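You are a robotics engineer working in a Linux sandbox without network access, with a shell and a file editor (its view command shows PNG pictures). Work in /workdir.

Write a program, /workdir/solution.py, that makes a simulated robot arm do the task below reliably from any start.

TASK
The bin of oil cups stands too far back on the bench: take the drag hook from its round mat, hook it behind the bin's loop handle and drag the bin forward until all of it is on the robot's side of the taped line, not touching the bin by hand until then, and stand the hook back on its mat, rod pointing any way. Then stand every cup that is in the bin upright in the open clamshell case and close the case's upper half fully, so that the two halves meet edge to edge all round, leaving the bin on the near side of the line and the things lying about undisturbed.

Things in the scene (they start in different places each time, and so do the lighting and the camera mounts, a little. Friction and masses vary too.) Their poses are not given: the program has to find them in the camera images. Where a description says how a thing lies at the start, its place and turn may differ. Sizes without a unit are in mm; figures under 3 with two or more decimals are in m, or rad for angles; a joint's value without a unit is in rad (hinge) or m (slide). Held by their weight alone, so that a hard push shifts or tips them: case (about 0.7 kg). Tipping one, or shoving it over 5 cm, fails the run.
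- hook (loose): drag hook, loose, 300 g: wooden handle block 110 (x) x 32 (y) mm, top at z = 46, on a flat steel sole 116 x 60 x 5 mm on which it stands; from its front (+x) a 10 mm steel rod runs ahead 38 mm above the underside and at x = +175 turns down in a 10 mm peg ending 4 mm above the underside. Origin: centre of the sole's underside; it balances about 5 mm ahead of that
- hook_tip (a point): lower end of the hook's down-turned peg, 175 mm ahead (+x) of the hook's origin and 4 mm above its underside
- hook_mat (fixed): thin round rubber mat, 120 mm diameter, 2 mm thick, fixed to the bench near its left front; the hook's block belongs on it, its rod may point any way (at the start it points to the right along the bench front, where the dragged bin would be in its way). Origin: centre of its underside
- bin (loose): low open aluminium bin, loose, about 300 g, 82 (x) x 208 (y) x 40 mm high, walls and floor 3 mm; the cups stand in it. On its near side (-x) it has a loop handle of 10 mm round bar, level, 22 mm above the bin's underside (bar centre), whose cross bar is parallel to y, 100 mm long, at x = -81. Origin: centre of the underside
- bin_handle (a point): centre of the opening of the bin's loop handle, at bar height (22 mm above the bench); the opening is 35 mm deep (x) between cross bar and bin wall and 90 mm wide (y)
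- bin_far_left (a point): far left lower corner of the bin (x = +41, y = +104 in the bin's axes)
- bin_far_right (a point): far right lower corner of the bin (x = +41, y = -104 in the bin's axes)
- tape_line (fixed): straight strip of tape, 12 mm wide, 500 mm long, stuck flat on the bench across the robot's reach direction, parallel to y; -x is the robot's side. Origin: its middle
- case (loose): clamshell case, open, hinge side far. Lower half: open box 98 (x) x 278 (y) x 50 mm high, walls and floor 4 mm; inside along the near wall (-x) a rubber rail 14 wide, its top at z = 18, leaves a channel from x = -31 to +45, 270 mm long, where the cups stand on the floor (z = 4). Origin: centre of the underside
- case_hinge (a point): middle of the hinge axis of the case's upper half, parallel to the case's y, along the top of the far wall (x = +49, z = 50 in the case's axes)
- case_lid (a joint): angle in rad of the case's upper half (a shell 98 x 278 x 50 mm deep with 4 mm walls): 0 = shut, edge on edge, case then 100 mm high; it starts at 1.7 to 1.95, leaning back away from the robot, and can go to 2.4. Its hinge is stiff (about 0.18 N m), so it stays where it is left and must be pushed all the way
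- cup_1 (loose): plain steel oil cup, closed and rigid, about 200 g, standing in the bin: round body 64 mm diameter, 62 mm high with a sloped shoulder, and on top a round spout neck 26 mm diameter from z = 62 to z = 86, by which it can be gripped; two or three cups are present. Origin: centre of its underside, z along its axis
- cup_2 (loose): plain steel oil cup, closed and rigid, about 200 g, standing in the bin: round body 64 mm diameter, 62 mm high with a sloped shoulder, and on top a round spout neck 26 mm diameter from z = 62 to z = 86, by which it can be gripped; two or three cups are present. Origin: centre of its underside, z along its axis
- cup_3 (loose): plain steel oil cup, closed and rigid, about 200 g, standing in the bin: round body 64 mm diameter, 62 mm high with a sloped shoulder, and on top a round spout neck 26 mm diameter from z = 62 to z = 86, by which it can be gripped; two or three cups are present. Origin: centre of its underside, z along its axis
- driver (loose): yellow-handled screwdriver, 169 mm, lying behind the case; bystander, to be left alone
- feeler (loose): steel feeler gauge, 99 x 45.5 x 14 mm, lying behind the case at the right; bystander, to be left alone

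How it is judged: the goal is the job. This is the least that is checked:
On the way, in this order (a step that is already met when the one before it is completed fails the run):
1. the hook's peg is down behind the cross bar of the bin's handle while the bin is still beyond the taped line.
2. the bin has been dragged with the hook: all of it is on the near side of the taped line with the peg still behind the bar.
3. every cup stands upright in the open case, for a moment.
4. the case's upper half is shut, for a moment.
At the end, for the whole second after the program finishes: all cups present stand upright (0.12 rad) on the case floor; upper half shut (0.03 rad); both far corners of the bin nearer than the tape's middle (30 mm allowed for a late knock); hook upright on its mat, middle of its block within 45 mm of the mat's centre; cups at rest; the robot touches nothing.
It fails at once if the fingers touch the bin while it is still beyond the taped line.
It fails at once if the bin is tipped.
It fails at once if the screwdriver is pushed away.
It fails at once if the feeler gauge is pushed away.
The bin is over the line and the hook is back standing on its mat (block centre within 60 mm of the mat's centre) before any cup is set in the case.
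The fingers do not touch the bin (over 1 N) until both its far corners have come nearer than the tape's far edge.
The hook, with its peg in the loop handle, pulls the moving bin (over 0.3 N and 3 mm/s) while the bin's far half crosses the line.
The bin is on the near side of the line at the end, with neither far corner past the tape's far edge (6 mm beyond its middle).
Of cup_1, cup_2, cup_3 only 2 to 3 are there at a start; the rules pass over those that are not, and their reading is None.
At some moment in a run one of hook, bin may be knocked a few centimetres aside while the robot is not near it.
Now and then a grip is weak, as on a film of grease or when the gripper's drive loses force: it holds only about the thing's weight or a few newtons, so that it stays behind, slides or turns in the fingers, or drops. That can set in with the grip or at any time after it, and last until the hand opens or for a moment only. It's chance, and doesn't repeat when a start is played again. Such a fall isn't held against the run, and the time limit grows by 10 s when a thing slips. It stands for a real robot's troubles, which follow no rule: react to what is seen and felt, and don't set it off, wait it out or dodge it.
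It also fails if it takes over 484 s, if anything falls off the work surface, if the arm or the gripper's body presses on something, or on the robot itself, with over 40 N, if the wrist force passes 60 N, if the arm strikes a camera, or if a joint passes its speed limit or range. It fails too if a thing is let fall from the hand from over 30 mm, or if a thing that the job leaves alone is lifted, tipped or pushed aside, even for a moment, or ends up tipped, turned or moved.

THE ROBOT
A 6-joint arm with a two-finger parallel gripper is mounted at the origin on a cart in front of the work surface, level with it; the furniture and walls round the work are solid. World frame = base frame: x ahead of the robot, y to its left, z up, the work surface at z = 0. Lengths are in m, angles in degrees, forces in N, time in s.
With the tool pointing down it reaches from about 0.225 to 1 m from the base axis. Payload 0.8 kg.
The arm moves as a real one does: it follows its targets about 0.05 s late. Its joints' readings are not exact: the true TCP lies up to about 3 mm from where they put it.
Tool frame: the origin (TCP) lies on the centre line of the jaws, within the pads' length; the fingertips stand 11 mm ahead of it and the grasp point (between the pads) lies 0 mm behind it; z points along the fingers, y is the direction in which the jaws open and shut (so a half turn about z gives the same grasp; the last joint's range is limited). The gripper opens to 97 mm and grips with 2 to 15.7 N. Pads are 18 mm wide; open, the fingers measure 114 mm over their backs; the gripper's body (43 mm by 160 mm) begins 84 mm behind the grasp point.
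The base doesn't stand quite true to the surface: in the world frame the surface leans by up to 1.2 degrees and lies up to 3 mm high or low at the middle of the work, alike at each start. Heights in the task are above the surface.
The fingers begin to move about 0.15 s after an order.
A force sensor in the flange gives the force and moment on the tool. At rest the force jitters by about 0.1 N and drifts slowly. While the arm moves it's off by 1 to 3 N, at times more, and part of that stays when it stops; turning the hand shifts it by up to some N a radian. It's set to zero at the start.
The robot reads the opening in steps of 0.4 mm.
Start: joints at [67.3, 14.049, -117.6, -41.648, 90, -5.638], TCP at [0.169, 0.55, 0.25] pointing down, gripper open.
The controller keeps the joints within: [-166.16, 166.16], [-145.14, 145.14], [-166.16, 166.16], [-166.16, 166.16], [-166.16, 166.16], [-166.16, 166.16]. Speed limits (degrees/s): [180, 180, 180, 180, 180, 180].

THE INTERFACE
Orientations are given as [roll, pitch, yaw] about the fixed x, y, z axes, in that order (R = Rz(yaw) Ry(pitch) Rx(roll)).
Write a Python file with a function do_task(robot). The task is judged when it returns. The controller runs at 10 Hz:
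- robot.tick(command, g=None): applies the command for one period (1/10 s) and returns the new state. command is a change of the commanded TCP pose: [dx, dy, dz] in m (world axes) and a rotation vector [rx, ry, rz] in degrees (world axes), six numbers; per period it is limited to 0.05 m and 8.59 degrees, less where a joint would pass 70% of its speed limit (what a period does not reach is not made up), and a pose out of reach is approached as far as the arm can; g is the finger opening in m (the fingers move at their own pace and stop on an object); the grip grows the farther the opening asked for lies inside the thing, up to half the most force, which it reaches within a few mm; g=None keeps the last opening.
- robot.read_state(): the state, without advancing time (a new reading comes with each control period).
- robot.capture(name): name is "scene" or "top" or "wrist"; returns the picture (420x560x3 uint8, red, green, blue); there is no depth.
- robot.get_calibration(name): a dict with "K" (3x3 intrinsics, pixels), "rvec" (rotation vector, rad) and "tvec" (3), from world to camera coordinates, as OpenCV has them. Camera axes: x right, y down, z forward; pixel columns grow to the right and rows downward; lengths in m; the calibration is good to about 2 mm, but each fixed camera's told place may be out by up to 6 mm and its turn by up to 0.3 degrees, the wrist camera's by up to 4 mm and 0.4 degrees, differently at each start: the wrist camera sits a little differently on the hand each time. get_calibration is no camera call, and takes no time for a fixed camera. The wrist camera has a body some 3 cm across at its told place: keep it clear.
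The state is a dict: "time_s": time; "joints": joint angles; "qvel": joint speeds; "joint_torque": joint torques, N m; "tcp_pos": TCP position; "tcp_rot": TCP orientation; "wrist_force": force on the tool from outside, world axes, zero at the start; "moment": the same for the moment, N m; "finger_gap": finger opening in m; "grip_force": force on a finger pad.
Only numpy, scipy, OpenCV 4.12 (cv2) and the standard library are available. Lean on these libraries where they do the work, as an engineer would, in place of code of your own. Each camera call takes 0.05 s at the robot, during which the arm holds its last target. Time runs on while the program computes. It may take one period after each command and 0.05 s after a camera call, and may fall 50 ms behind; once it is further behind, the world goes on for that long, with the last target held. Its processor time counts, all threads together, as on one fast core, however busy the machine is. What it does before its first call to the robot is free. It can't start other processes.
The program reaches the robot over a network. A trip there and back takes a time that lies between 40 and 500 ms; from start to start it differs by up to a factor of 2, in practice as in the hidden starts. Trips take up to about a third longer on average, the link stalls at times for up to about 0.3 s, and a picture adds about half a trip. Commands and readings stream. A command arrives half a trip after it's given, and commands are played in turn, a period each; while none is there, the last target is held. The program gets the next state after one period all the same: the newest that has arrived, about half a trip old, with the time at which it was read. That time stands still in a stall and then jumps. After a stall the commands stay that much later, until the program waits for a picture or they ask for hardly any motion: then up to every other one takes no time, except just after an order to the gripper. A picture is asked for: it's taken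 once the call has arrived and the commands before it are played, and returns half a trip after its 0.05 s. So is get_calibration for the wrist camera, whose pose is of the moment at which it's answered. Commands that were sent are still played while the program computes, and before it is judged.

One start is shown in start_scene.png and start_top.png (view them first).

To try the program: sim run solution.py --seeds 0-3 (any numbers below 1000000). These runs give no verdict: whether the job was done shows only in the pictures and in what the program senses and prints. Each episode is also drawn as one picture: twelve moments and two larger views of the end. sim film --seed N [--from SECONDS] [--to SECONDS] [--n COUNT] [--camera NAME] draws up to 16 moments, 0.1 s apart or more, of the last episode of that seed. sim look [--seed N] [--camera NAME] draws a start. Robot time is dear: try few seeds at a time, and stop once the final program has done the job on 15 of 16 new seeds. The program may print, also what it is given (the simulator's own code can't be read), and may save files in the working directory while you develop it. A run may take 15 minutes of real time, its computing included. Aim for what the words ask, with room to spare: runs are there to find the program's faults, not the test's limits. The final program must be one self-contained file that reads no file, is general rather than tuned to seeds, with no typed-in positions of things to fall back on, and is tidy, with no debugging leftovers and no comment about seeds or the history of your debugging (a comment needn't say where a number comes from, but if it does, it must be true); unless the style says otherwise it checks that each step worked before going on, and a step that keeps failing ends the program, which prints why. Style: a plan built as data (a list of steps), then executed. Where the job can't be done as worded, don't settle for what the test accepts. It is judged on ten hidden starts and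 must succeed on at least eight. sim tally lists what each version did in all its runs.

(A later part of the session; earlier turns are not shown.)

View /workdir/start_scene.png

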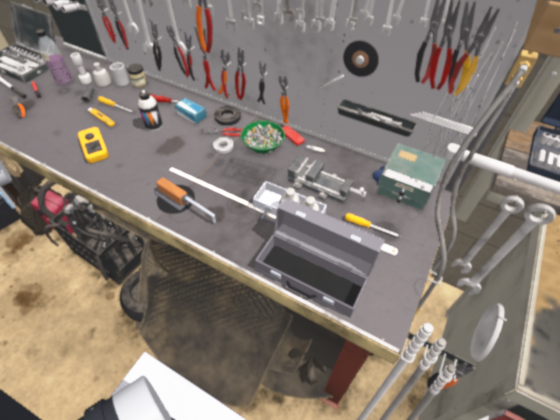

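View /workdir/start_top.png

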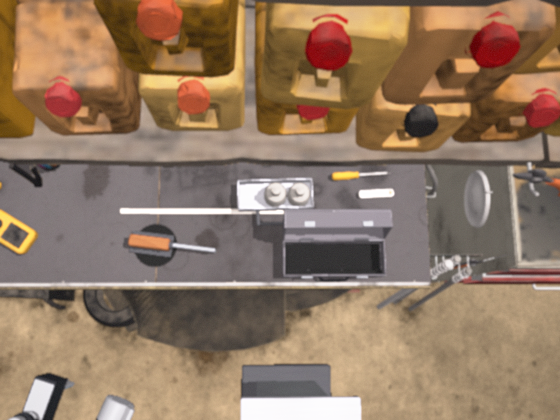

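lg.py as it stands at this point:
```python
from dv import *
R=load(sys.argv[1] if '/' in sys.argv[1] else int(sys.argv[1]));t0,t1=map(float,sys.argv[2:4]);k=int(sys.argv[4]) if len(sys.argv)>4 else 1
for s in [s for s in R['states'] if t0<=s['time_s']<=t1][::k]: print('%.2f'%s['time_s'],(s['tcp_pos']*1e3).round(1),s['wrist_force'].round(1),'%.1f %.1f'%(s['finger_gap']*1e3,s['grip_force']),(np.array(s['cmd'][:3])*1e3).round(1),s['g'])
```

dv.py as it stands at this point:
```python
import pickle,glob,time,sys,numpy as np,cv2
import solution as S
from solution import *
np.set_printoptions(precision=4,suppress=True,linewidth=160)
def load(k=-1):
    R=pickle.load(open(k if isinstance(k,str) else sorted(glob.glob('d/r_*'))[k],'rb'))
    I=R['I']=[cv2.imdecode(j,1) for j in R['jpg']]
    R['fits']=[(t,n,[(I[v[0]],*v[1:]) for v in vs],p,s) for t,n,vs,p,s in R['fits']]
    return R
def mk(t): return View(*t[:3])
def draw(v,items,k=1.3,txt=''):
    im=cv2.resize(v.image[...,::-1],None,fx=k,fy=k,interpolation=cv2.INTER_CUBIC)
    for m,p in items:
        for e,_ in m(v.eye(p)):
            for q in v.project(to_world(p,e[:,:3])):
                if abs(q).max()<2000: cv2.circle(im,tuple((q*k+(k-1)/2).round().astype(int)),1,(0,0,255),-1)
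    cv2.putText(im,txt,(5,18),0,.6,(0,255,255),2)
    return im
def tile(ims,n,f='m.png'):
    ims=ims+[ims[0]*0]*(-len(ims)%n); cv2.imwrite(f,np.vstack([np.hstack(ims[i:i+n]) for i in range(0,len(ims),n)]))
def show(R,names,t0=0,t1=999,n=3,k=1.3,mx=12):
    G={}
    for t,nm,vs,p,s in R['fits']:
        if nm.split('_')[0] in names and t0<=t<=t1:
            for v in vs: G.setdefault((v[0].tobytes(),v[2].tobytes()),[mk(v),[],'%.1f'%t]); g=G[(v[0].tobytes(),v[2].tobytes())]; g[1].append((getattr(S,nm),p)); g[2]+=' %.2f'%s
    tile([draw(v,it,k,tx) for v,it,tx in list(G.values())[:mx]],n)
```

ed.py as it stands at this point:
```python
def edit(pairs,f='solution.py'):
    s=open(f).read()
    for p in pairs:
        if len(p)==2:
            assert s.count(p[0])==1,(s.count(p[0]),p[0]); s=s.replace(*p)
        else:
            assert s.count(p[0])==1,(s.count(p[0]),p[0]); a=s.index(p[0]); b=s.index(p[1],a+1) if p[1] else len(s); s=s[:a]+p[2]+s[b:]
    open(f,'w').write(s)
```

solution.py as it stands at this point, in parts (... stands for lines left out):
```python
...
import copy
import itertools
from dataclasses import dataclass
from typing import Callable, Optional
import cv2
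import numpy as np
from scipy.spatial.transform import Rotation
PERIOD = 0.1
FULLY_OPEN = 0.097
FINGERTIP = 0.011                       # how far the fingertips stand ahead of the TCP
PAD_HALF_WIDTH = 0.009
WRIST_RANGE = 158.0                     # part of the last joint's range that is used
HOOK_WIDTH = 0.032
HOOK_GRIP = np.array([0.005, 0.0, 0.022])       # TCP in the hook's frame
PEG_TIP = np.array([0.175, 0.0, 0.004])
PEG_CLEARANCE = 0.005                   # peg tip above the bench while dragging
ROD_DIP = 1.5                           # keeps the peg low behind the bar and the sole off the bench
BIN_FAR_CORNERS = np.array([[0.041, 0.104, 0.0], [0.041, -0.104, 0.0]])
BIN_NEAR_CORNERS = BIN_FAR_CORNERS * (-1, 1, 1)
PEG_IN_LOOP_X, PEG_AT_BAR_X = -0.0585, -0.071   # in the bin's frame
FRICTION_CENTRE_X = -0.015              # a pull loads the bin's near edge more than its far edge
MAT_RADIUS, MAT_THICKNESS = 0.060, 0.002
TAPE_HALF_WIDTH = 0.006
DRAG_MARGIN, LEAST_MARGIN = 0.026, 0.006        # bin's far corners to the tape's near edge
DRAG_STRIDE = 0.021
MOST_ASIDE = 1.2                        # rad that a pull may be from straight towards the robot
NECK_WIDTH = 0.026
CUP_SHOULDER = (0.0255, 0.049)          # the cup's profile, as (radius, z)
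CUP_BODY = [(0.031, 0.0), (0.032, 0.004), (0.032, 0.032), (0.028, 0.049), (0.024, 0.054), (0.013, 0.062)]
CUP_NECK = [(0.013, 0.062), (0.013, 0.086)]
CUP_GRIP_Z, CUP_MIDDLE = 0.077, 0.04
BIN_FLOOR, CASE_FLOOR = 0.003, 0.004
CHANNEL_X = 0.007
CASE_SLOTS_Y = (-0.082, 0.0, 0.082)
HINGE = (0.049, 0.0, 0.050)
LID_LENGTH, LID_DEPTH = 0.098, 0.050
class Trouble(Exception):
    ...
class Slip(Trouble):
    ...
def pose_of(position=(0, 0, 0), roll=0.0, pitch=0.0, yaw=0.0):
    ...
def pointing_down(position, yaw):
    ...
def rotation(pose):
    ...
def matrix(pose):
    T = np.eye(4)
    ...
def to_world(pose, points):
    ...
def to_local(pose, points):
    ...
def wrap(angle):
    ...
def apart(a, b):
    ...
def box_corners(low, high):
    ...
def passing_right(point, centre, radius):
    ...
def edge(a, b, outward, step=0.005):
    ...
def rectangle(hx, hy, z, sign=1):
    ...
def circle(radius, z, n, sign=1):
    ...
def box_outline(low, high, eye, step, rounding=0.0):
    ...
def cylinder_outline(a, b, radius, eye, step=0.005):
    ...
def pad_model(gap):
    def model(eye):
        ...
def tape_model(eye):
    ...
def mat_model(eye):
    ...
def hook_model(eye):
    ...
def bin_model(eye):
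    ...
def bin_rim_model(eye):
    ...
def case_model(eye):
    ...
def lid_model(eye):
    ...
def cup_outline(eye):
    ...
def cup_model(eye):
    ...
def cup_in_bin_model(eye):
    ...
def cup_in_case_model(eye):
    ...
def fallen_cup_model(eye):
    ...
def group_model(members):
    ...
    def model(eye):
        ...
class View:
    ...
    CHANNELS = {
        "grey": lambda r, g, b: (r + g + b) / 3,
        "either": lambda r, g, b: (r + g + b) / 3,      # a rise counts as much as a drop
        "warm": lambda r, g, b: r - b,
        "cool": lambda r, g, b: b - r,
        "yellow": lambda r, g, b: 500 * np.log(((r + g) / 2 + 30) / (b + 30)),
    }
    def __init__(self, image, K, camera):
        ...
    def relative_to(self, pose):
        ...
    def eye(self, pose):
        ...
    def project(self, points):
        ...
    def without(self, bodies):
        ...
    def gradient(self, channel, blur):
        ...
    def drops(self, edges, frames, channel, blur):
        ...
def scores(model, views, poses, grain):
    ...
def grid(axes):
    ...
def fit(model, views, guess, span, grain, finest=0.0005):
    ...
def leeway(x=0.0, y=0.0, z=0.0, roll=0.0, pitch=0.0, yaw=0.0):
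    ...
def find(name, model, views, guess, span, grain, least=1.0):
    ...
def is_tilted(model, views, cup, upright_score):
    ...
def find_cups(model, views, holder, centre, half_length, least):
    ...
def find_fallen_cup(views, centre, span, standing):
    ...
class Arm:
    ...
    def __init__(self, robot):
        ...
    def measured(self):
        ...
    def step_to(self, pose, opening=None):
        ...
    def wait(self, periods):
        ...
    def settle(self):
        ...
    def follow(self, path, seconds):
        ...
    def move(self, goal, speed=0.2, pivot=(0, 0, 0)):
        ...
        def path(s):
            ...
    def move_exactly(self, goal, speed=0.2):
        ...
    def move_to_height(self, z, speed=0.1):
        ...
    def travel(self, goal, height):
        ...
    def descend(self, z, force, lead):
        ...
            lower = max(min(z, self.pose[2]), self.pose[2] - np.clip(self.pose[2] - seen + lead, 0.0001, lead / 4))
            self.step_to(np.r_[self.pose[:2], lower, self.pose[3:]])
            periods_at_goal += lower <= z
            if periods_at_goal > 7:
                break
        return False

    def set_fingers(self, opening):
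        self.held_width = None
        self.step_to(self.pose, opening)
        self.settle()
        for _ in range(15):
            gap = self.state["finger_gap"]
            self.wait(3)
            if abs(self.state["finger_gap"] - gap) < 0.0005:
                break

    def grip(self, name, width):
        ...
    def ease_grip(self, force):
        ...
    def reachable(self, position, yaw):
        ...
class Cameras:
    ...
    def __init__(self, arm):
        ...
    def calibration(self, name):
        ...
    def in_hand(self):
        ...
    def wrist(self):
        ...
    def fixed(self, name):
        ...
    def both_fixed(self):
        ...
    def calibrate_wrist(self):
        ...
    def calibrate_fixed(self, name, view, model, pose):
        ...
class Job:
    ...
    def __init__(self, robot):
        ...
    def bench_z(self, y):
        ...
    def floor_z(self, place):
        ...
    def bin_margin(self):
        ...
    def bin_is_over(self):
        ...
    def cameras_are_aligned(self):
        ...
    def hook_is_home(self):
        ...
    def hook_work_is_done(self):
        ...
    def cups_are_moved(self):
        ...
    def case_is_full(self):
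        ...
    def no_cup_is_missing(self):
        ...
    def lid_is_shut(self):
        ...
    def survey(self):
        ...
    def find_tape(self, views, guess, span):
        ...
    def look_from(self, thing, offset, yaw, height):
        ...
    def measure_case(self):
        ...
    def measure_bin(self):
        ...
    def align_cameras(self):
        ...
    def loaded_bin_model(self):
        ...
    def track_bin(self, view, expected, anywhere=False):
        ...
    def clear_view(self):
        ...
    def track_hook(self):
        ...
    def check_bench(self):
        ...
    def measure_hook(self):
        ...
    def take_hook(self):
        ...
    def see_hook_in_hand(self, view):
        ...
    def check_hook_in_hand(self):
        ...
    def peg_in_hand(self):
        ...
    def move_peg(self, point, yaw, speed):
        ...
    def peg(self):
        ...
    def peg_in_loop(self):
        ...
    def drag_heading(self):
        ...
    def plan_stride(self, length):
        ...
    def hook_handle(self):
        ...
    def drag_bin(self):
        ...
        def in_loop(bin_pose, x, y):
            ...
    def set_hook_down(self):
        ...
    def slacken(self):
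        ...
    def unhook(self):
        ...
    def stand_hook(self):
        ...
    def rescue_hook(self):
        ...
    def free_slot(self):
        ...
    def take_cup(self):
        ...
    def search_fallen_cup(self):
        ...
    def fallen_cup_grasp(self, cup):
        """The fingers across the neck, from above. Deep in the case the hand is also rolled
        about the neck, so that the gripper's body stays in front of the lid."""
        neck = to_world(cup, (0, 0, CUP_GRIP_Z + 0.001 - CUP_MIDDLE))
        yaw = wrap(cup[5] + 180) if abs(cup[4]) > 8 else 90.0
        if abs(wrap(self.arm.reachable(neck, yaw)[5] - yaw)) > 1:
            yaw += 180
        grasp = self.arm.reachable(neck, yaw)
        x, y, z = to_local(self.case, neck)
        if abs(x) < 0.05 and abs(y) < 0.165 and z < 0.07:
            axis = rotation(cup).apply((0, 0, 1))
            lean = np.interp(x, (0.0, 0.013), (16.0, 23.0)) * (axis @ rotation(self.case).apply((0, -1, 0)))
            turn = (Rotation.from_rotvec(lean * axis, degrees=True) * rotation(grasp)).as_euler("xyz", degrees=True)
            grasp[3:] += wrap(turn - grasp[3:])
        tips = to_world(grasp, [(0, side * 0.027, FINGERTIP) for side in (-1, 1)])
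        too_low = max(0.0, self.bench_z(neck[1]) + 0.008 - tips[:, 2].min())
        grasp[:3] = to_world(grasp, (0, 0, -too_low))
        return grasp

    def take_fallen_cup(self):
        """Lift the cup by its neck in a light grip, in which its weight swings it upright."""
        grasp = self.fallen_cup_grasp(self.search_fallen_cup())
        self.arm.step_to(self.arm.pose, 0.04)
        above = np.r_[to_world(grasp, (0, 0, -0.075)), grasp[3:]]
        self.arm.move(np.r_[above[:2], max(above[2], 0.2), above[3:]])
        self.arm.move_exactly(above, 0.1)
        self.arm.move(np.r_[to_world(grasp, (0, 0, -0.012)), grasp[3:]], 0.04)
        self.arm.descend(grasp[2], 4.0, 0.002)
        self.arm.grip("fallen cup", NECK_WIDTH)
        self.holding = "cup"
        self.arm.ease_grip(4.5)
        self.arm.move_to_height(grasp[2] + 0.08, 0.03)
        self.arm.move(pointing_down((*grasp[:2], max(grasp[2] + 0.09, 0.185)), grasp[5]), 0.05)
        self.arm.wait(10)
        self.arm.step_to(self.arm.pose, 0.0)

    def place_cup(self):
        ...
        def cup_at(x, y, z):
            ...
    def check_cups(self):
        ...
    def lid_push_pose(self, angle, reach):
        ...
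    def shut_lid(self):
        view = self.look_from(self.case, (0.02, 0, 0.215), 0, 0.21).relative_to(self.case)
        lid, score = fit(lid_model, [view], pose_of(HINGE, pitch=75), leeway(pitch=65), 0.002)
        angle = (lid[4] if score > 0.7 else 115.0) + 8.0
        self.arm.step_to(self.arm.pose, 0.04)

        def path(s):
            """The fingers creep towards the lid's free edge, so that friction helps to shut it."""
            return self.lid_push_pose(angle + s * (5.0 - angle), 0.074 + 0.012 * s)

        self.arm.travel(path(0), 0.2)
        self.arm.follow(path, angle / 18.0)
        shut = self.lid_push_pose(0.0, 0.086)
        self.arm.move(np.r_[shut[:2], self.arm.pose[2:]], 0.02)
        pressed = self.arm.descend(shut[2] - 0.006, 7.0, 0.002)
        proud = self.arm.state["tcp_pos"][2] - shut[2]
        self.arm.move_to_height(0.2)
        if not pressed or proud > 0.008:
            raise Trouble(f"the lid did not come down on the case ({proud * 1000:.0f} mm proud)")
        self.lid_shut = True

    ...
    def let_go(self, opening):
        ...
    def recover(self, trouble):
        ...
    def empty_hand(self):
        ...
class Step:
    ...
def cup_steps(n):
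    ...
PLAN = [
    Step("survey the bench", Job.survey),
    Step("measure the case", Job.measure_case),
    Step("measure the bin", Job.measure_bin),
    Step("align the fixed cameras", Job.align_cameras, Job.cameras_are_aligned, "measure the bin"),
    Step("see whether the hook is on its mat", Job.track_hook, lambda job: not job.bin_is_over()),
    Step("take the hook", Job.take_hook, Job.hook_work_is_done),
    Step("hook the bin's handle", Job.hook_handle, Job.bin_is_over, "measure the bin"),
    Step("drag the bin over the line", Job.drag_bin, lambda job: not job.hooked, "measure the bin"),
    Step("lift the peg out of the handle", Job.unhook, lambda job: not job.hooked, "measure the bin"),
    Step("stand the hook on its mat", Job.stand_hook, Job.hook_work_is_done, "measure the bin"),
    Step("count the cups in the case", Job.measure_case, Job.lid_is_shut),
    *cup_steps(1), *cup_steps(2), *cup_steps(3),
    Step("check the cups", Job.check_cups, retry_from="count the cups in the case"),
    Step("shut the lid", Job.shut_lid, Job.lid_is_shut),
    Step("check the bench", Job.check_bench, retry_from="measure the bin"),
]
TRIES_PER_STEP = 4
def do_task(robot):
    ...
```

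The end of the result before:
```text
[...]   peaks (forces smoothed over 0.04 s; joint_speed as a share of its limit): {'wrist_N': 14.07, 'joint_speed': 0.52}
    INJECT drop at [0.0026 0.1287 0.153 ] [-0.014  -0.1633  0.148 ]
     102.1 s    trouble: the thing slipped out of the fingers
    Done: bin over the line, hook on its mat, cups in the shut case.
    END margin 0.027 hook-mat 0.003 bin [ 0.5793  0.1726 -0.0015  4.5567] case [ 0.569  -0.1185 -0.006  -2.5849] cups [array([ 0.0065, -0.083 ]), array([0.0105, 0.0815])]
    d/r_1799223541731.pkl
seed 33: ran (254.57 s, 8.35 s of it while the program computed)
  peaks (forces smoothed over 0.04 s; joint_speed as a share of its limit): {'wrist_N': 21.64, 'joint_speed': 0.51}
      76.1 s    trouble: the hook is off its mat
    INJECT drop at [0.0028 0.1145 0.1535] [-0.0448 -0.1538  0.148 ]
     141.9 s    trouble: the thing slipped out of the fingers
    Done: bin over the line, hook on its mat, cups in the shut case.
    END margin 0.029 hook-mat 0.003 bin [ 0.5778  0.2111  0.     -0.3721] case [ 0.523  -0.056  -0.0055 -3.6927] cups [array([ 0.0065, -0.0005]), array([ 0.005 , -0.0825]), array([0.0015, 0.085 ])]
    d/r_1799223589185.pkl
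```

```bash
cd /workdir && awk '/153.4/,/194.1/' o.txt | cut -c1-120; python3 lg.py d/r_1799223708932.pkl 184 195 4; python3 - <<'E'
from dv import *
R=load('d/r_1799223708932.pkl'); F=[f for f in R['fits'] if f[1]=='fallen_cup_model' and 150<f[0]<195]
f=max(F,key=lambda f:f[4])
tile([draw(mk(v),[(fallen_cup_model,f[3])],1.1) for v in f[2]],3)
E
```

View /workdir/m.png

```text
     153.4 s  pick up fallen cup 1
            fallen_cup_model [  0.5808   0.0904   0.0501   0.       0.4837 254.536 ] 1.19 (0.4s)
            fallen_cup_model [  0.5958   0.0884   0.0301   0.      44.8677 340.    ] 1.04 (0.3s)
            fallen_cup_model [  0.5698   0.0904   0.0121   0.      84.8676 215.9557] 1.08 (0.3s)
            fallen_cup_model [  0.5958   0.0904   0.0201   0.      79.2068 350.1455] 1.22 (0.3s)
            fallen_cup_model [  0.5958   0.0904   0.0201   0.      78.6763 350.1116] 1.22 (0.2s)
            fallen_cup_model [  0.5828   0.0844   0.0341   0.      39.5186 281.1898] 1.09 (0.2s)
            fallen_cup_model [ 0.5818  0.1054  0.0219  0.     86.     88.1027] 1.79 (0.3s)
            fallen_cup_model [ 0.5818  0.1054  0.0239  0.     95.1322 88.1024] 1.92 (0.3s)
            fallen_cup_model [  0.5798   0.0934   0.0469   0.      -3.1848 280.7875] 1.28 (0.3s)
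            fallen_cup_model [ 0.5808  0.1064  0.0179  0.     66.     87.3328] 1.50 (0.3s)
            fallen_cup_model [ 0.5818  0.1054  0.0239  0.     95.6609 87.9437] 1.92 (0.3s)
            fallen_cup_model [ 0.5808  0.1044  0.0269  0.     46.     89.0581] 1.37 (0.2s)
            descend goal 0.0205 at 0.0420 contact True F [18.5 -4.8 34.2]
     194.1 s    trouble: bad grip on the fallen cup (45 mm, 16.8 N)
184.05 [599.7 144.5  45.3] [12.7 -7.7 37.4] 40.0 18.0 [ 0.   0.  -0.1] None
184.38 [600.  144.5  45.2] [12.8 -6.5 37.4] 40.0 17.9 [ 0.   0.  -0.1] None
184.82 [600.3 144.5  45. ] [13.2 -6.4 37.2] 40.0 18.0 [ 0.   0.  -0.1] None
185.26 [600.7 144.5  44.8] [13.7 -6.5 37.6] 40.0 18.0 [ 0.   0.  -0.1] None
185.68 [601.  144.5  44.6] [14.3 -6.2 37.1] 40.0 18.0 [ 0.   0.  -0.1] None
186.07 [601.3 144.6  44.4] [14.6 -6.3 37.3] 40.0 18.0 [ 0.   0.  -0.1] None
186.47 [601.6 144.6  44.2] [15.3 -6.  37.3] 40.0 18.0 [ 0.   0.  -0.1] None
186.85 [601.7 144.6  43.8] [15.3 -5.5 36.6] 41.6 17.4 [ 0.   0.  -0.1] None
187.28 [601.3 144.8  42.6] [17.  -3.9 33.3] 46.6 16.1 [ 0.   0.  -0.1] None
187.67 [601.5 144.8  42.5] [16.7 -3.8 34.1] 46.6 16.6 [ 0.   0.  -0.1] None
188.08 [601.6 144.8  42.4] [16.8 -3.6 35.2] 46.3 17.0 [ 0.   0.  -0.1] None
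188.46 [602.1 144.8  42.3] [16.7 -4.2 35.3] 45.9 16.9 [ 0.   0.  -0.1] None
188.87 [602.2 144.8  42.2] [17.1 -4.6 36.6] 45.9 17.5 [ 0.   0.  -0.1] None
189.22 [602.4 144.8  42.1] [17.2 -4.9 37.7] 45.5 18.0 [ 0.   0.  -0.1] None
189.67 [602.8 144.9  41.9] [16.7 -5.  38.7] 45.5 18.3 [ 0.   0.  -0.1] None
190.06 [603.  144.9  41.8] [16.4 -5.1 39.3] 45.1 18.7 [ 0.   0.  -0.1] None
190.45 [603.2 144.9  41.7] [16.5 -5.7 40.9] 44.7 19.4 [0.  0.  5.4] None
191.49 [602.7 144.9  42. ] [18.8 -4.8 34. ] 45.5 16.8 [0. 0. 0.] 0.0
192.51 [602.7 144.9  42. ] [18.6 -4.8 34.2] 45.5 16.8 [0. 0. 0.] None
192.90 [602.7 144.9  42. ] [18.5 -4.6 34. ] 45.5 16.8 [0. 0. 0.] None
193.99 [602.5 144.9  42. ] [13.3 -5.  40.2] 46.3 25.7 [0. 0. 0.] None
194.35 [602.5 144.9  42. ] [13.4 -5.4 40.4] 46.3 25.7 [0. 0. 0.] None
```

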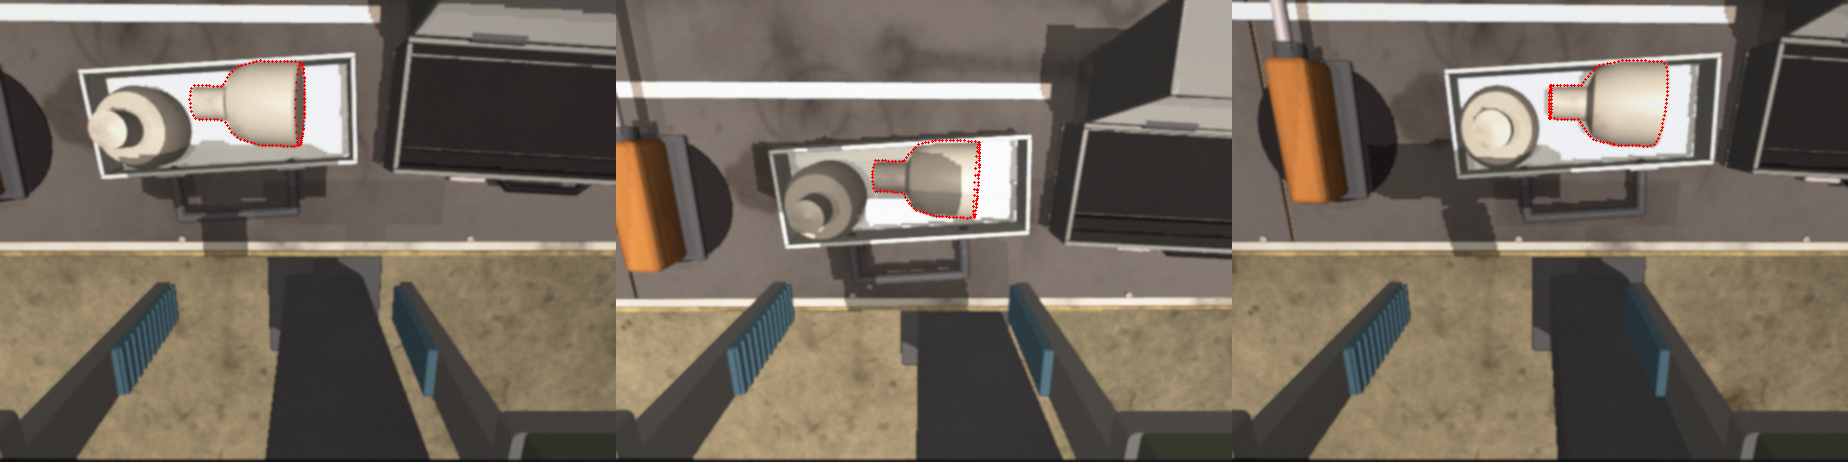

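```bash
cd /workdir && python3 - <<'E'
from ed import edit
edit([
('''        yaw = wrap(cup[5] + 180) if''','''        x, y, z = to_local(self.bin, neck)
        if abs(x) < 0.02 and abs(y) < 0.1 and z < 0.05:     # lying in the bin, whose walls hold it near the middle
            neck = to_world(self.bin, (np.clip(x, -0.005, 0.005), y, max(z, 0.026)))
        yaw = wrap(cup[5] + 180) if'''),
('''        self.arm.move(np.r_[to_world(grasp, (0, 0, -0.012)), grasp[3:]], 0.04)
        self.arm.descend(grasp[2], 4.0, 0.002)
''','''        self.arm.move(np.r_[to_world(grasp, (0, 0, -0.04)), grasp[3:]], 0.04)
        self.arm.feel_towards(grasp, 6.0)
'''),
('''        self.arm.step_to(self.arm.pose, 0.04)
        above =''','''        self.arm.step_to(self.arm.pose, 0.038)
        above ='''),
('    def set_fingers(','''    def feel_towards(self, goal, force):
        """Go to goal in small steps, stopping after each; go no further once force is felt."""
        self.settle()
        rest = self.state["wrist_force"]
        steps = int(np.ceil(np.linalg.norm(goal[:3] - self.pose[:3]) / 0.004))
        for pose in np.linspace(self.pose, goal, steps + 1)[1:]:
            self.step_to(pose)
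            self.settle()
            if np.linalg.norm(np.subtract(self.state["wrist_force"], rest)) > force:
                return

    def set_fingers('''),
])
E
cat solution.py harness.txt drop.txt > dbg2.py; sed -i 's/s.y=_rng.uniform(0.0,1.0)/s.y=0.0 if len(j.bin_cups) and j.bin_cups[0][1]>.03 and j.case[1]<-.14 else 0.6/' dbg2.py; sim run dbg2.py --seeds 5,14 > o.txt 2>&1; grep -hE "^seed.*ran|peaks|trouble|Giv|Done|END|pkl|Trace|Error|fallen cup|INJECT|eased" o.txt
```

```text
seed 5: ran (335.38 s, 15.09 s of it while the program computed)
  peaks (forces smoothed over 0.04 s; joint_speed as a share of its limit): {'wrist_N': 19.01, 'joint_speed': 0.51}
    INJECT drop at [-0.0011  0.1993  0.1535] [ 0.0056 -0.0768  0.148 ]
     105.2 s    trouble: the thing slipped out of the fingers
     133.0 s    trouble: bad grip on the cup (0 mm, 0.0 N)
     153.4 s  pick up fallen cup 1
            eased 0.025088 4.370551092939415
     208.2 s    trouble: the thing slipped out of the fingers
    Done: bin over the line, hook on its mat, cups in the shut case.
    END margin 0.031 hook-mat 0.004 bin [ 0.5673  0.1269 -0.001   3.8862] case [ 0.5705 -0.1485 -0.0065 -3.1388] cups [array([ 0.0065, -0.0815]), array([ 0.0065, -0.001 ])]
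    d/r_1799224092351.pkl
seed 14: ran (263.66 s, 13.7 s of it while the program computed)
  peaks (forces smoothed over 0.04 s; joint_speed as a share of its limit): {'wrist_N': 14.19, 'joint_speed': 0.54}
    INJECT drop at [0.0027 0.1145 0.1535] [-0.0583 -0.1646  0.148 ]
     100.1 s    trouble: the thing slipped out of the fingers
     118.0 s  pick up fallen cup 1
            eased 0.024696 3.6445688358071493
    Done: bin over the line, hook on its mat, cups in the shut case.
    END margin 0.030 hook-mat 0.004 bin [0.5743 0.1755 0.     1.6081] case [ 0.5275 -0.105  -0.0055  4.9852] cups [array([ 0.007, -0.083]), array([ 0.0055, -0.0015])]
    d/r_1799224010632.pkl
```

```bash
cd /workdir && awk 'length>120{print FILENAME": "FNR}' solution.py; sed -n '/^class Job/,/^    # ---- the cups/p' solution.py; sed -n '/    # ---- between steps/,$p' solution.py
```

```text
class Job:
    """What is known about the bench, and the actions that the plan is made of."""

    def __init__(self, robot):
        self.arm = Arm(robot)
        self.cameras = Cameras(self.arm)
        self.first_views = None
        self.edge = self.tape = self.mat = self.hook = self.bin = self.case = None
        self.bin_cups, self.case_cups, self.cup_count = [], [], 0
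        self.missed_cups = []           # looked upright in the bin, but could not be gripped
        self.holding = None             # None, "hook" or "cup"
        self.hook_in_hand = None        # the hook's pose in the tool's frame
        self.hooked = False
        self.last_cup_place = None      # where the hand last let go of a cup, lost it or missed it
        self.lid_shut = False

    # ---- what is known

    def bench_z(self, y):
        """Height of the leaning bench, from the heights at which the case and the bin stand."""
        slope = np.clip((self.bin[2] - self.case[2]) / (self.bin[1] - self.case[1]), -0.021, 0.021)
        return self.bin[2] + slope * (y - self.bin[1])

    def floor_z(self, place):
        """Height of the mat or of the bare bench, whichever lies under place."""
        return self.bench_z(place[1]) + (MAT_THICKNESS if apart(place, self.mat) < MAT_RADIUS else 0.0)

    def bin_margin(self):
        return self.tape[0] - TAPE_HALF_WIDTH - to_world(self.bin, BIN_FAR_CORNERS)[:, 0].max()

    def bin_is_over(self):
        return self.bin_margin() > LEAST_MARGIN

    def cameras_are_aligned(self):
        return self.first_views is None

    def hook_is_home(self):
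        return self.holding != "hook" and apart(self.hook, self.mat) < 0.02

    def hook_work_is_done(self):
        return self.bin_is_over() and self.hook_is_home()

    def cups_are_moved(self):
        return len(self.case_cups) >= self.cup_count and not self.bin_cups

    def case_is_full(self):
        return len(self.case_cups) >= len(CASE_SLOTS_Y)

    def no_cup_is_missing(self):
        return len(self.case_cups) + len(self.bin_cups) >= self.cup_count

    def lid_is_shut(self):
        return self.lid_shut

    # ---- looking

    def survey(self):
        """Find everything roughly, anywhere on the part of the bench that the arm reaches."""
        self.cameras.calibrate_wrist()
        views = self.first_views = self.cameras.both_fixed()
        middle = pose_of((0.62, 0.1, 0.0))
        self.hook = find("hook", hook_model, views, middle + leeway(yaw=-90), leeway(0.2, 0.45, yaw=50), 0.008)
        self.mat = find("mat", mat_model, views, pose_of(self.hook[:3]), leeway(0.07, 0.07), 0.004, 0.7)
        blob, _ = fit(bin_model, views, middle, leeway(0.2, 0.45), 0.024, 0.024)
        self.bin = find("bin", bin_model, views, blob, leeway(0.035, 0.035, yaw=15), 0.008, 0.8)
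        self.case = find("case", case_model, views, middle, leeway(0.2, 0.45, yaw=15), 0.008, 0.6)
        between = pose_of((self.mat[:3] + self.bin[:3]) / 2 + (0.03, 0, 0))
        self.tape = self.find_tape(views, between, leeway(0.09, 0.2))
        nearer = self.mat - leeway(0.15)    # the bench's edge carries a bright strip, much like the tape
        self.edge = find("bench's edge", tape_model, views, nearer, leeway(0.09), 0.004, 0.6)

    def find_tape(self, views, guess, span):
        """The bright sides of the bin and the case are left out, as they could pass for the tape."""
        bodies = [to_world(self.bin, box_corners((-0.06, -0.11, 0.0), (0.06, 0.11, 0.09))),
                  to_world(self.case, box_corners((-0.06, -0.145, 0.0), (0.14, 0.145, 0.15)))]
        return find("tape", tape_model, [view.without(bodies) for view in views], guess, span, 0.004, 0.4)

    def look_from(self, thing, offset, yaw, height):
        """A wrist picture with the TCP at an offset in the thing's frame."""
        self.arm.step_to(self.arm.pose, FULLY_OPEN)
        self.arm.travel(self.arm.reachable(to_world(thing, offset), thing[5] + yaw), height)
        return self.cameras.wrist()

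    def measure_case(self):
        """The case's pose and the cups that stand in it."""
        views = [self.look_from(self.case, (0.0, y, 0.205), 90, 0.2) for y in (0.03, -0.03)]
        rough, score = fit(case_model, views, self.case, leeway(0.02, 0.02, yaw=3), 0.002, 0.002)
        if score < 1.3:
            rough, _ = fit(case_model, views, self.case, leeway(0.06, 0.06, yaw=30), 0.004, 0.002)
        self.case = find("case", case_model, views, rough, leeway(0.003, 0.003, 0.012, yaw=1), 0.002, 0.8)
        self.case_cups = find_cups(cup_in_case_model, views, self.case, (CHANNEL_X, 0, CASE_FLOOR), 0.09, 1.2)

    def measure_bin(self):
        """The bin's pose and the cups that stand in it."""
        for _ in range(3):
            view = self.look_from(self.bin, (-0.08, -0.04, 0.19), 0, 0.19)
            before = self.bin
            self.bin = find("bin", bin_model, [view], before, leeway(0.08, 0.08, yaw=25), 0.006, 0.7)
            if apart(before, self.bin) < 0.02:
                break
        views = [view, self.look_from(self.bin, (-0.09, 0.06, 0.19), 0, 0.19)]
        rough, _ = fit(bin_rim_model, views, self.bin, leeway(0.024, 0.036, yaw=5), 0.002, 0.002)
        self.bin = find("bin", bin_rim_model, views, rough, leeway(0.003, 0.003, 0.008, yaw=2), 0.002)
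        cups = find_cups(cup_in_bin_model, views, self.bin, (0, 0, BIN_FLOOR), 0.06, 0.75)
        self.bin_cups = [cup for cup in cups if all(apart(cup, missed) > 0.01 for missed in self.missed_cups)]
        self.cup_count = max(self.cup_count, len(self.bin_cups) + len(self.case_cups))

    def align_cameras(self):
        """Tie the fixed cameras to the case as measured from the wrist, then fix the tape and the mat."""
        if self.cup_count < 2:
            raise Trouble("fewer than two cups seen in the bin")
        views, self.first_views = self.first_views, None
        for name, view in zip(self.cameras.fixed_poses, views):
            self.cameras.calibrate_fixed(name, view, case_model, self.case)
        self.tape[2], self.mat[2] = self.bench_z(self.tape[1]), self.bench_z(self.mat[1])
        self.tape = self.find_tape(views, self.tape, leeway(0.02, 0.04))
        self.mat = find("mat", mat_model, views, self.mat, leeway(0.015, 0.015), 0.002, 0.8)

    def loaded_bin_model(self):
        return group_model([(bin_model, pose_of())] + [(cup_model, cup) for cup in self.bin_cups])

    def track_bin(self, view, expected, anywhere=False):
        """The bin's pose in a fixed camera's view, near where it is expected or further afield."""
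        model, guesses = self.loaded_bin_model(), [expected]
        if anywhere:
            guesses += [fit(bin_model, [view], expected, leeway(0.09, 0.09, yaw=25), grain, 0.008)[0]
                        for grain in (0.008, 0.016)]
        pose, score = max((fit(model, [view], guess, leeway(0.022, 0.016, yaw=8), 0.002) for guess in guesses),
                          key=lambda f: f[1])
        if score < 1.0:
            raise Trouble(f"cannot make out the bin (score {score:.2f})")
        return pose

    def clear_view(self):
        """Take the arm above the case, where it hides neither the bin nor the hook."""
        self.arm.travel(self.arm.reachable(to_world(self.case, (0, -0.03, 0.205)), self.arm.pose[5]), 0.2)

    def track_hook(self):
        """The hook's pose in whichever fixed camera shows it better: near where it was, or anywhere."""
        near = pose_of((*self.hook[:2], self.mat[2]), yaw=self.hook[5]), leeway(0.08, 0.08, yaw=30)
        middle = ((self.mat[0] + self.tape[0]) / 2, (self.mat[1] + self.bin[1]) / 2, self.mat[2])
        anywhere = pose_of(middle), leeway(0.2, 0.25, yaw=180)
        for guess, span in (near, anywhere):
            fits = [fit(hook_model, [view], guess, span, 0.008) for view in self.cameras.both_fixed()]
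            hook, score = max(fits, key=lambda f: f[1])
            if score > 1.8:
                self.hook = hook
                return
            self.clear_view()
        raise Trouble(f"cannot make out the hook (score {score:.2f})")

    def check_bench(self):
        """The bin is still over the line, the hook on its mat."""
        self.clear_view()
        self.track_hook()
        self.bin = self.track_bin(self.cameras.fixed("top"), self.bin, anywhere=True)
        if not self.bin_is_over():
            raise Trouble("the bin is not on the near side of the line")
        if not self.hook_is_home():
            raise Trouble("the hook is off its mat")

    # ---- the hook

    def measure_hook(self):
        self.track_hook()
        for _ in range(3):
            view = self.look_from(self.hook, (0.01, 0, 0.15), 0, 0.15)
            before = self.hook
            self.hook = find("hook", hook_model, [view], before, leeway(0.08, 0.08, yaw=30), 0.004, 1.3)
            if apart(before, self.hook) < 0.02:
                break
        if apart(self.hook, self.mat) < 0.06:
            self.mat, _ = fit(mat_model, [view], self.mat, leeway(0.006, 0.006), 0.001)

    def take_hook(self):
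        self.measure_hook()
        self.arm.step_to(self.arm.pose, 0.06)
        grasp = self.arm.reachable(to_world(self.hook, HOOK_GRIP), self.hook[5])
        grasp[2] = self.floor_z(self.hook) + HOOK_GRIP[2]
        self.arm.move_exactly(grasp + leeway(z=0.045), 0.15)
        self.arm.move(grasp, 0.06)
        self.arm.grip("hook", HOOK_WIDTH)
        self.holding = "hook"
        self.hook_in_hand = pose_of(HOOK_GRIP * (-1, 1, 1), roll=180)
        self.hook_in_hand, _ = self.see_hook_in_hand(self.cameras.in_hand())
        self.arm.move_to_height(grasp[2] + 0.015, 0.04)
        self.check_hook_in_hand()

    def see_hook_in_hand(self, view):
        """Seen from above, a nod of the rod shows as a shift of the collar, so pitch is left out."""
        return fit(hook_model, [view], self.hook_in_hand, leeway(0.01, 0, 0.008, yaw=6), 0.002)

    def check_hook_in_hand(self):
        self.arm.wait(1)
        view, before = self.cameras.in_hand(), self.hook_in_hand
        self.hook_in_hand, score = self.see_hook_in_hand(view)
        if score < 0.9 or np.linalg.norm((self.hook_in_hand - before)[:3]) > 0.005:
            self.hook_in_hand, _ = fit(hook_model, [view], before, leeway(0.04, 0, 0.03, yaw=6), 0.004)
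            slip = np.linalg.norm((self.hook_in_hand - before)[:3])
            raise Slip(f"the hook slipped {slip * 1000:.0f} mm in the fingers")
        if abs(self.hook_in_hand[5]) > 12:
            raise Slip("the hook twisted in the fingers")

    def peg_in_hand(self):
        """The depth of the grip is known better from the grasp than from the picture."""
        return to_world(np.r_[self.hook_in_hand[:2], HOOK_GRIP[2], self.hook_in_hand[3:]], PEG_TIP)

    def move_peg(self, point, yaw, speed):
        """Bring the peg's tip to a point, in a straight line, with the rod turning to yaw."""
        dip = ROD_DIP * (1 + abs(np.sin(np.radians(yaw))))      # sideways, the bench may rise under the block
        goal, peg = pose_of(roll=180, pitch=dip, yaw=yaw), self.peg_in_hand()
        goal[:3] = point - to_world(goal, peg)
        self.arm.move(goal, speed, peg)

    def peg(self):
        return to_world(self.arm.pose, self.peg_in_hand())

    def peg_in_loop(self):
        """Where the peg is in the bin's frame, by the readings: under load the arm gives way by some mm."""
        self.arm.wait(1)
        return to_local(self.bin, to_world(self.arm.measured(), self.peg_in_hand()))

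    def drag_heading(self):
        """The way the peg should go now, in rad from straight towards the robot, positive to the
        left: as straight as the mat, whose edge would catch the bin, and the case allow."""
        case_front, lid_back = to_world(self.case, [(-0.049, 0.139, 0), (0.110, 0.139, 0)])
        right_bound, left_bound = max(case_front[1], lid_back[1]), self.mat[1] - MAT_RADIUS
        room = np.clip((left_bound - right_bound - 0.208) / 2, 0.004, 0.015)
        near_left, near_right, _, far_right = to_world(self.bin, np.vstack([BIN_NEAR_CORNERS, BIN_FAR_CORNERS]))
        short_of_lid = near_right[0] - lid_back[0]
        within = 0.04 if short_of_lid < -0.02 else np.clip(short_of_lid, 0.012, 0.04)
        heading = max(0.0, np.arctan2(right_bound + room - min(near_right[1], far_right[1]), within))
        if near_left[1] + DRAG_STRIDE * np.sin(heading) > left_bound - room:
            heading = min(heading, passing_right(near_left, self.mat, MAT_RADIUS + room))
        # Pulled far aside, the bin turns, so that its leading corner goes less aside than the peg.
        heading += 0.9 * np.sign(heading) * max(0.0, abs(heading) - 0.55)
        mirror = (1, -1, 1)
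        hook_room = -passing_right(to_world(self.bin, (PEG_AT_BAR_X, -0.035, 0)) * mirror, case_front * mirror, 0.04)
        return np.clip(heading, np.clip(hook_room, -MOST_ASIDE, 0.0), MOST_ASIDE)

    def plan_stride(self, length):
        """The rod's yaw, the place along the bar to pull at, and the bin's pose after the stride.
        A pull whose line misses the centre of friction by arm turns the bin by arm / spread^2
        per metre; that is used to keep it square to the line."""
        heading = self.drag_heading()
        cos, sin = np.cos(heading + np.radians(self.bin[5])), np.sin(heading + np.radians(self.bin[5]))
        weight_y = 0.2 * sum(cup[1] for cup in self.bin_cups) / (0.3 + 0.2 * len(self.bin_cups))
        lever, spread = FRICTION_CENTRE_X - PEG_AT_BAR_X, np.hypot(0.038 * cos, 0.1 * sin)
        arm = np.clip(-np.radians(self.bin[5]) / 0.04, -5, 5) * spread ** 2
        peg_y = np.clip(weight_y + (arm + lever * sin) / max(cos, 0.3), -0.037, 0.037)
        turn = length * ((peg_y - weight_y) * cos - lever * sin) / spread ** 2
        centre = np.array([FRICTION_CENTRE_X, weight_y, 0.0])
        after = self.bin + leeway(-length * np.cos(heading), length * np.sin(heading), yaw=np.degrees(turn))
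        after[:3] += rotation(self.bin).apply(centre) - rotation(after).apply(centre)
        return -np.degrees(heading), peg_y, after

    def hook_handle(self):
        yaw, peg_y, _ = self.plan_stride(DRAG_STRIDE)
        loop = to_world(self.bin, (PEG_IN_LOOP_X, np.clip(peg_y, -0.027, 0.027), PEG_CLEARANCE))
        passes_cups = self.peg()[0] > loop[0] + 0.02
        lift = np.array([0, 0, 0.1 if passes_cups else 0.045])
        self.move_peg(np.r_[self.peg()[:2], loop[2]] + lift, self.arm.pose[5], 0.08)
        self.move_peg(loop + lift, self.bin[5] - 60.0, 0.12)       # the block stays over the bench
        self.check_hook_in_hand()
        view = self.cameras.fixed("top")
        seen = self.track_bin(view, self.bin, anywhere=True)
        if apart(seen, self.bin) > 0.008:
            self.bin = seen
            raise Trouble("the bin has moved since it was measured")
        self.cameras.calibrate_fixed("top", view, self.loaded_bin_model(), self.bin)
        self.move_peg(loop + (0, 0, 0.035), yaw, 0.2)
        self.hooked = True
        self.move_peg(loop, yaw, 0.05)
        self.check_hook_in_hand()

    def drag_bin(self):
        """Pull in short strides along the rod, as the fingers cannot hold the hook against a
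        sideways load. After each, look at the hook in the fingers and at the bin."""
        def in_loop(bin_pose, x, y):
            return to_world(bin_pose, (x, y, PEG_CLEARANCE))

        for _ in range(16):
            to_go = DRAG_MARGIN - self.bin_margin()
            if to_go < 0.004:
                return
            yaw, best_y, after = self.plan_stride(min(DRAG_STRIDE, to_go + 0.002))
            peg_x, peg_y, _ = to_local(self.bin, self.peg())
            bar_x = np.clip(peg_x, PEG_AT_BAR_X - 0.008, PEG_AT_BAR_X)      # keeps up the lead that the load takes
            if abs(best_y - peg_y) > 0.007 or abs(yaw - self.arm.pose[5]) > 10:
                self.move_peg(in_loop(self.bin, PEG_AT_BAR_X + 0.007, peg_y), self.arm.pose[5], 0.05)
                self.move_peg(in_loop(self.bin, PEG_AT_BAR_X + 0.005, best_y), yaw, 0.15)
                peg_y = best_y
            self.move_peg(in_loop(after, bar_x, peg_y), yaw, 0.06)
            self.check_hook_in_hand()
            self.bin = self.track_bin(self.cameras.fixed("top"), after)
            if self.peg_in_loop()[0] < PEG_AT_BAR_X - 0.015:
                raise Trouble("the bin did not follow the hook")
        if not self.bin_is_over():
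            raise Trouble("the bin is not over the line")

    def set_hook_down(self):
        above = self.mat[2] + self.hook_in_hand[2] + 0.01
        if self.arm.pose[2] > above:
            self.arm.move_to_height(above, 0.08)
        self.arm.descend(self.floor_z(self.arm.pose) + HOOK_GRIP[2], 4.0, 0.003)
        self.let_go(0.055)

    def slacken(self):
        """Bring the peg clear of the handle's bars."""
        x, y, _ = self.peg_in_loop()
        clear = to_world(self.bin, (x + 0.011, np.clip(y, -0.03, 0.03), 0))
        self.move_peg(np.r_[clear[:2], self.peg()[2]], self.arm.pose[5], 0.04)
        self.arm.wait(2)

    def unhook(self):
        self.slacken()
        self.arm.move_to_height(self.arm.pose[2] + 0.04, 0.06)
        self.check_hook_in_hand()
        self.hooked = False

    def stand_hook(self):
        """Carry the hook over the cups and stand it on its mat, the rod pointing away from the robot."""
        height = self.mat[2] + HOOK_GRIP[2] + 0.1
        self.arm.move_to_height(height, 0.12)
        above = pointing_down((0, 0, 0), 0.0)
        above[:3] = self.mat[:3] - to_world(above, self.hook_in_hand[:3])
        above[2] = height
        self.arm.move(above, 0.15)
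        self.set_hook_down()

    def rescue_hook(self):
        """A failing grip may not lift the hook, and its block hangs beyond the bench's edge:
        swing the block round the peg until it is over the bench, and set it down there."""
        spare = self.peg()[0] - self.edge[0] - 0.04
        if spare < 0.0:
            return self.stand_hook()
        self.arm.move_to_height(max(self.arm.pose[2], self.mat[2] + self.hook_in_hand[2] + 0.012), 0.05)
        self.move_peg(self.peg(), -np.degrees(np.arccos(np.clip((spare - 0.02) / PEG_TIP[0], 0.05, 1))), 0.15)
        self.set_hook_down()

    # ---- the cups
    # ---- between steps

    def let_go(self, opening):
        if self.holding == "hook":
            self.hook = pose_of(self.arm.pose[:3], yaw=self.arm.pose[5])
        elif self.holding == "cup":
            self.last_cup_place = self.arm.pose[:3]
        self.holding, self.hooked = None, False
        self.arm.set_fingers(opening)
        self.arm.move_to_height(max(self.arm.pose[2] + 0.04, 0.13))

    def recover(self, trouble):
        """After trouble: end with the hand empty, open and up."""
        if self.holding == "hook" and self.arm.held_width:
            if self.hooked:
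                self.slacken()
            if self.hooked and isinstance(trouble, Slip):
                self.rescue_hook()
            elif not self.hooked and self.arm.pose[2] < self.mat[2] + HOOK_GRIP[2] + 0.025:
                self.set_hook_down()
            else:
                self.stand_hook()
        else:
            self.empty_hand()

    def empty_hand(self):
        """Fingers that have lost their thing may rest on it, so they rise before they open."""
        self.arm.held_width = None
        if self.arm.state["finger_gap"] < 0.02:
            self.arm.move_to_height(self.arm.pose[2] + 0.02)
        self.let_go(0.055)


# ------------------------------------------------------------------ the plan

@dataclass(frozen=True)
class Step:
    name: str
    action: Callable
    skip_if: Optional[Callable] = None      # the step is not needed
    retry_from: Optional[str] = None        # where to go on after trouble, if not at the step itself


def cup_steps(n):
    return [
        Step(f"check the bench before cup {n}", Job.check_bench, Job.case_is_full, "measure the bin"),
        Step(f"look in the bin for cup {n}", Job.measure_bin, Job.case_is_full),
        Step(f"pick up fallen cup {n}", Job.take_fallen_cup, Job.no_cup_is_missing, "count the cups in the case"),
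        Step(f"take cup {n}", Job.take_cup, lambda job: job.holding or not job.bin_cups, "count the cups in the case"),
        Step(f"stand cup {n} in the case", Job.place_cup, lambda job: job.holding != "cup",
             "count the cups in the case"),
    ]


PLAN = [
    Step("survey the bench", Job.survey),
    Step("measure the case", Job.measure_case),
    Step("measure the bin", Job.measure_bin),
    Step("align the fixed cameras", Job.align_cameras, Job.cameras_are_aligned, "measure the bin"),
    Step("see whether the hook is on its mat", Job.track_hook, lambda job: not job.bin_is_over()),
    Step("take the hook", Job.take_hook, Job.hook_work_is_done),
    Step("hook the bin's handle", Job.hook_handle, Job.bin_is_over, "measure the bin"),
    Step("drag the bin over the line", Job.drag_bin, lambda job: not job.hooked, "measure the bin"),
    Step("lift the peg out of the handle", Job.unhook, lambda job: not job.hooked, "measure the bin"),
    Step("stand the hook on its mat", Job.stand_hook, Job.hook_work_is_done, "measure the bin"),
    Step("count the cups in the case", Job.measure_case, Job.lid_is_shut),
    *cup_steps(1), *cup_steps(2), *cup_steps(3),
    Step("check the cups", Job.check_cups, retry_from="count the cups in the case"),
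    Step("shut the lid", Job.shut_lid, Job.lid_is_shut),
    Step("check the bench", Job.check_bench, retry_from="measure the bin"),
]
TRIES_PER_STEP = 4


def do_task(robot):
    job = Job(robot)
    names = [step.name for step in PLAN]
    failures = dict.fromkeys(names, 0)
    index = 0
    while index < len(PLAN):
        step = PLAN[index]
        index += 1
        if step.skip_if and step.skip_if(job):
            continue
        print(f"{job.arm.state['time_s']:6.1f} s  {step.name}")
        try:
            step.action(job)
        except Trouble as trouble:
            print(f"{job.arm.state['time_s']:6.1f} s    trouble: {trouble}")
            failures[step.name] += 1
            try:
                job.recover(trouble)
            except Trouble:
                job.empty_hand()
            if failures[step.name] >= TRIES_PER_STEP:
                print(f"Giving up: '{step.name}' keeps failing: {trouble}")
                return
            index = names.index(step.retry_from or step.name)
    print("Done: bin over the line, hook on its mat, cups in the shut case.")
```

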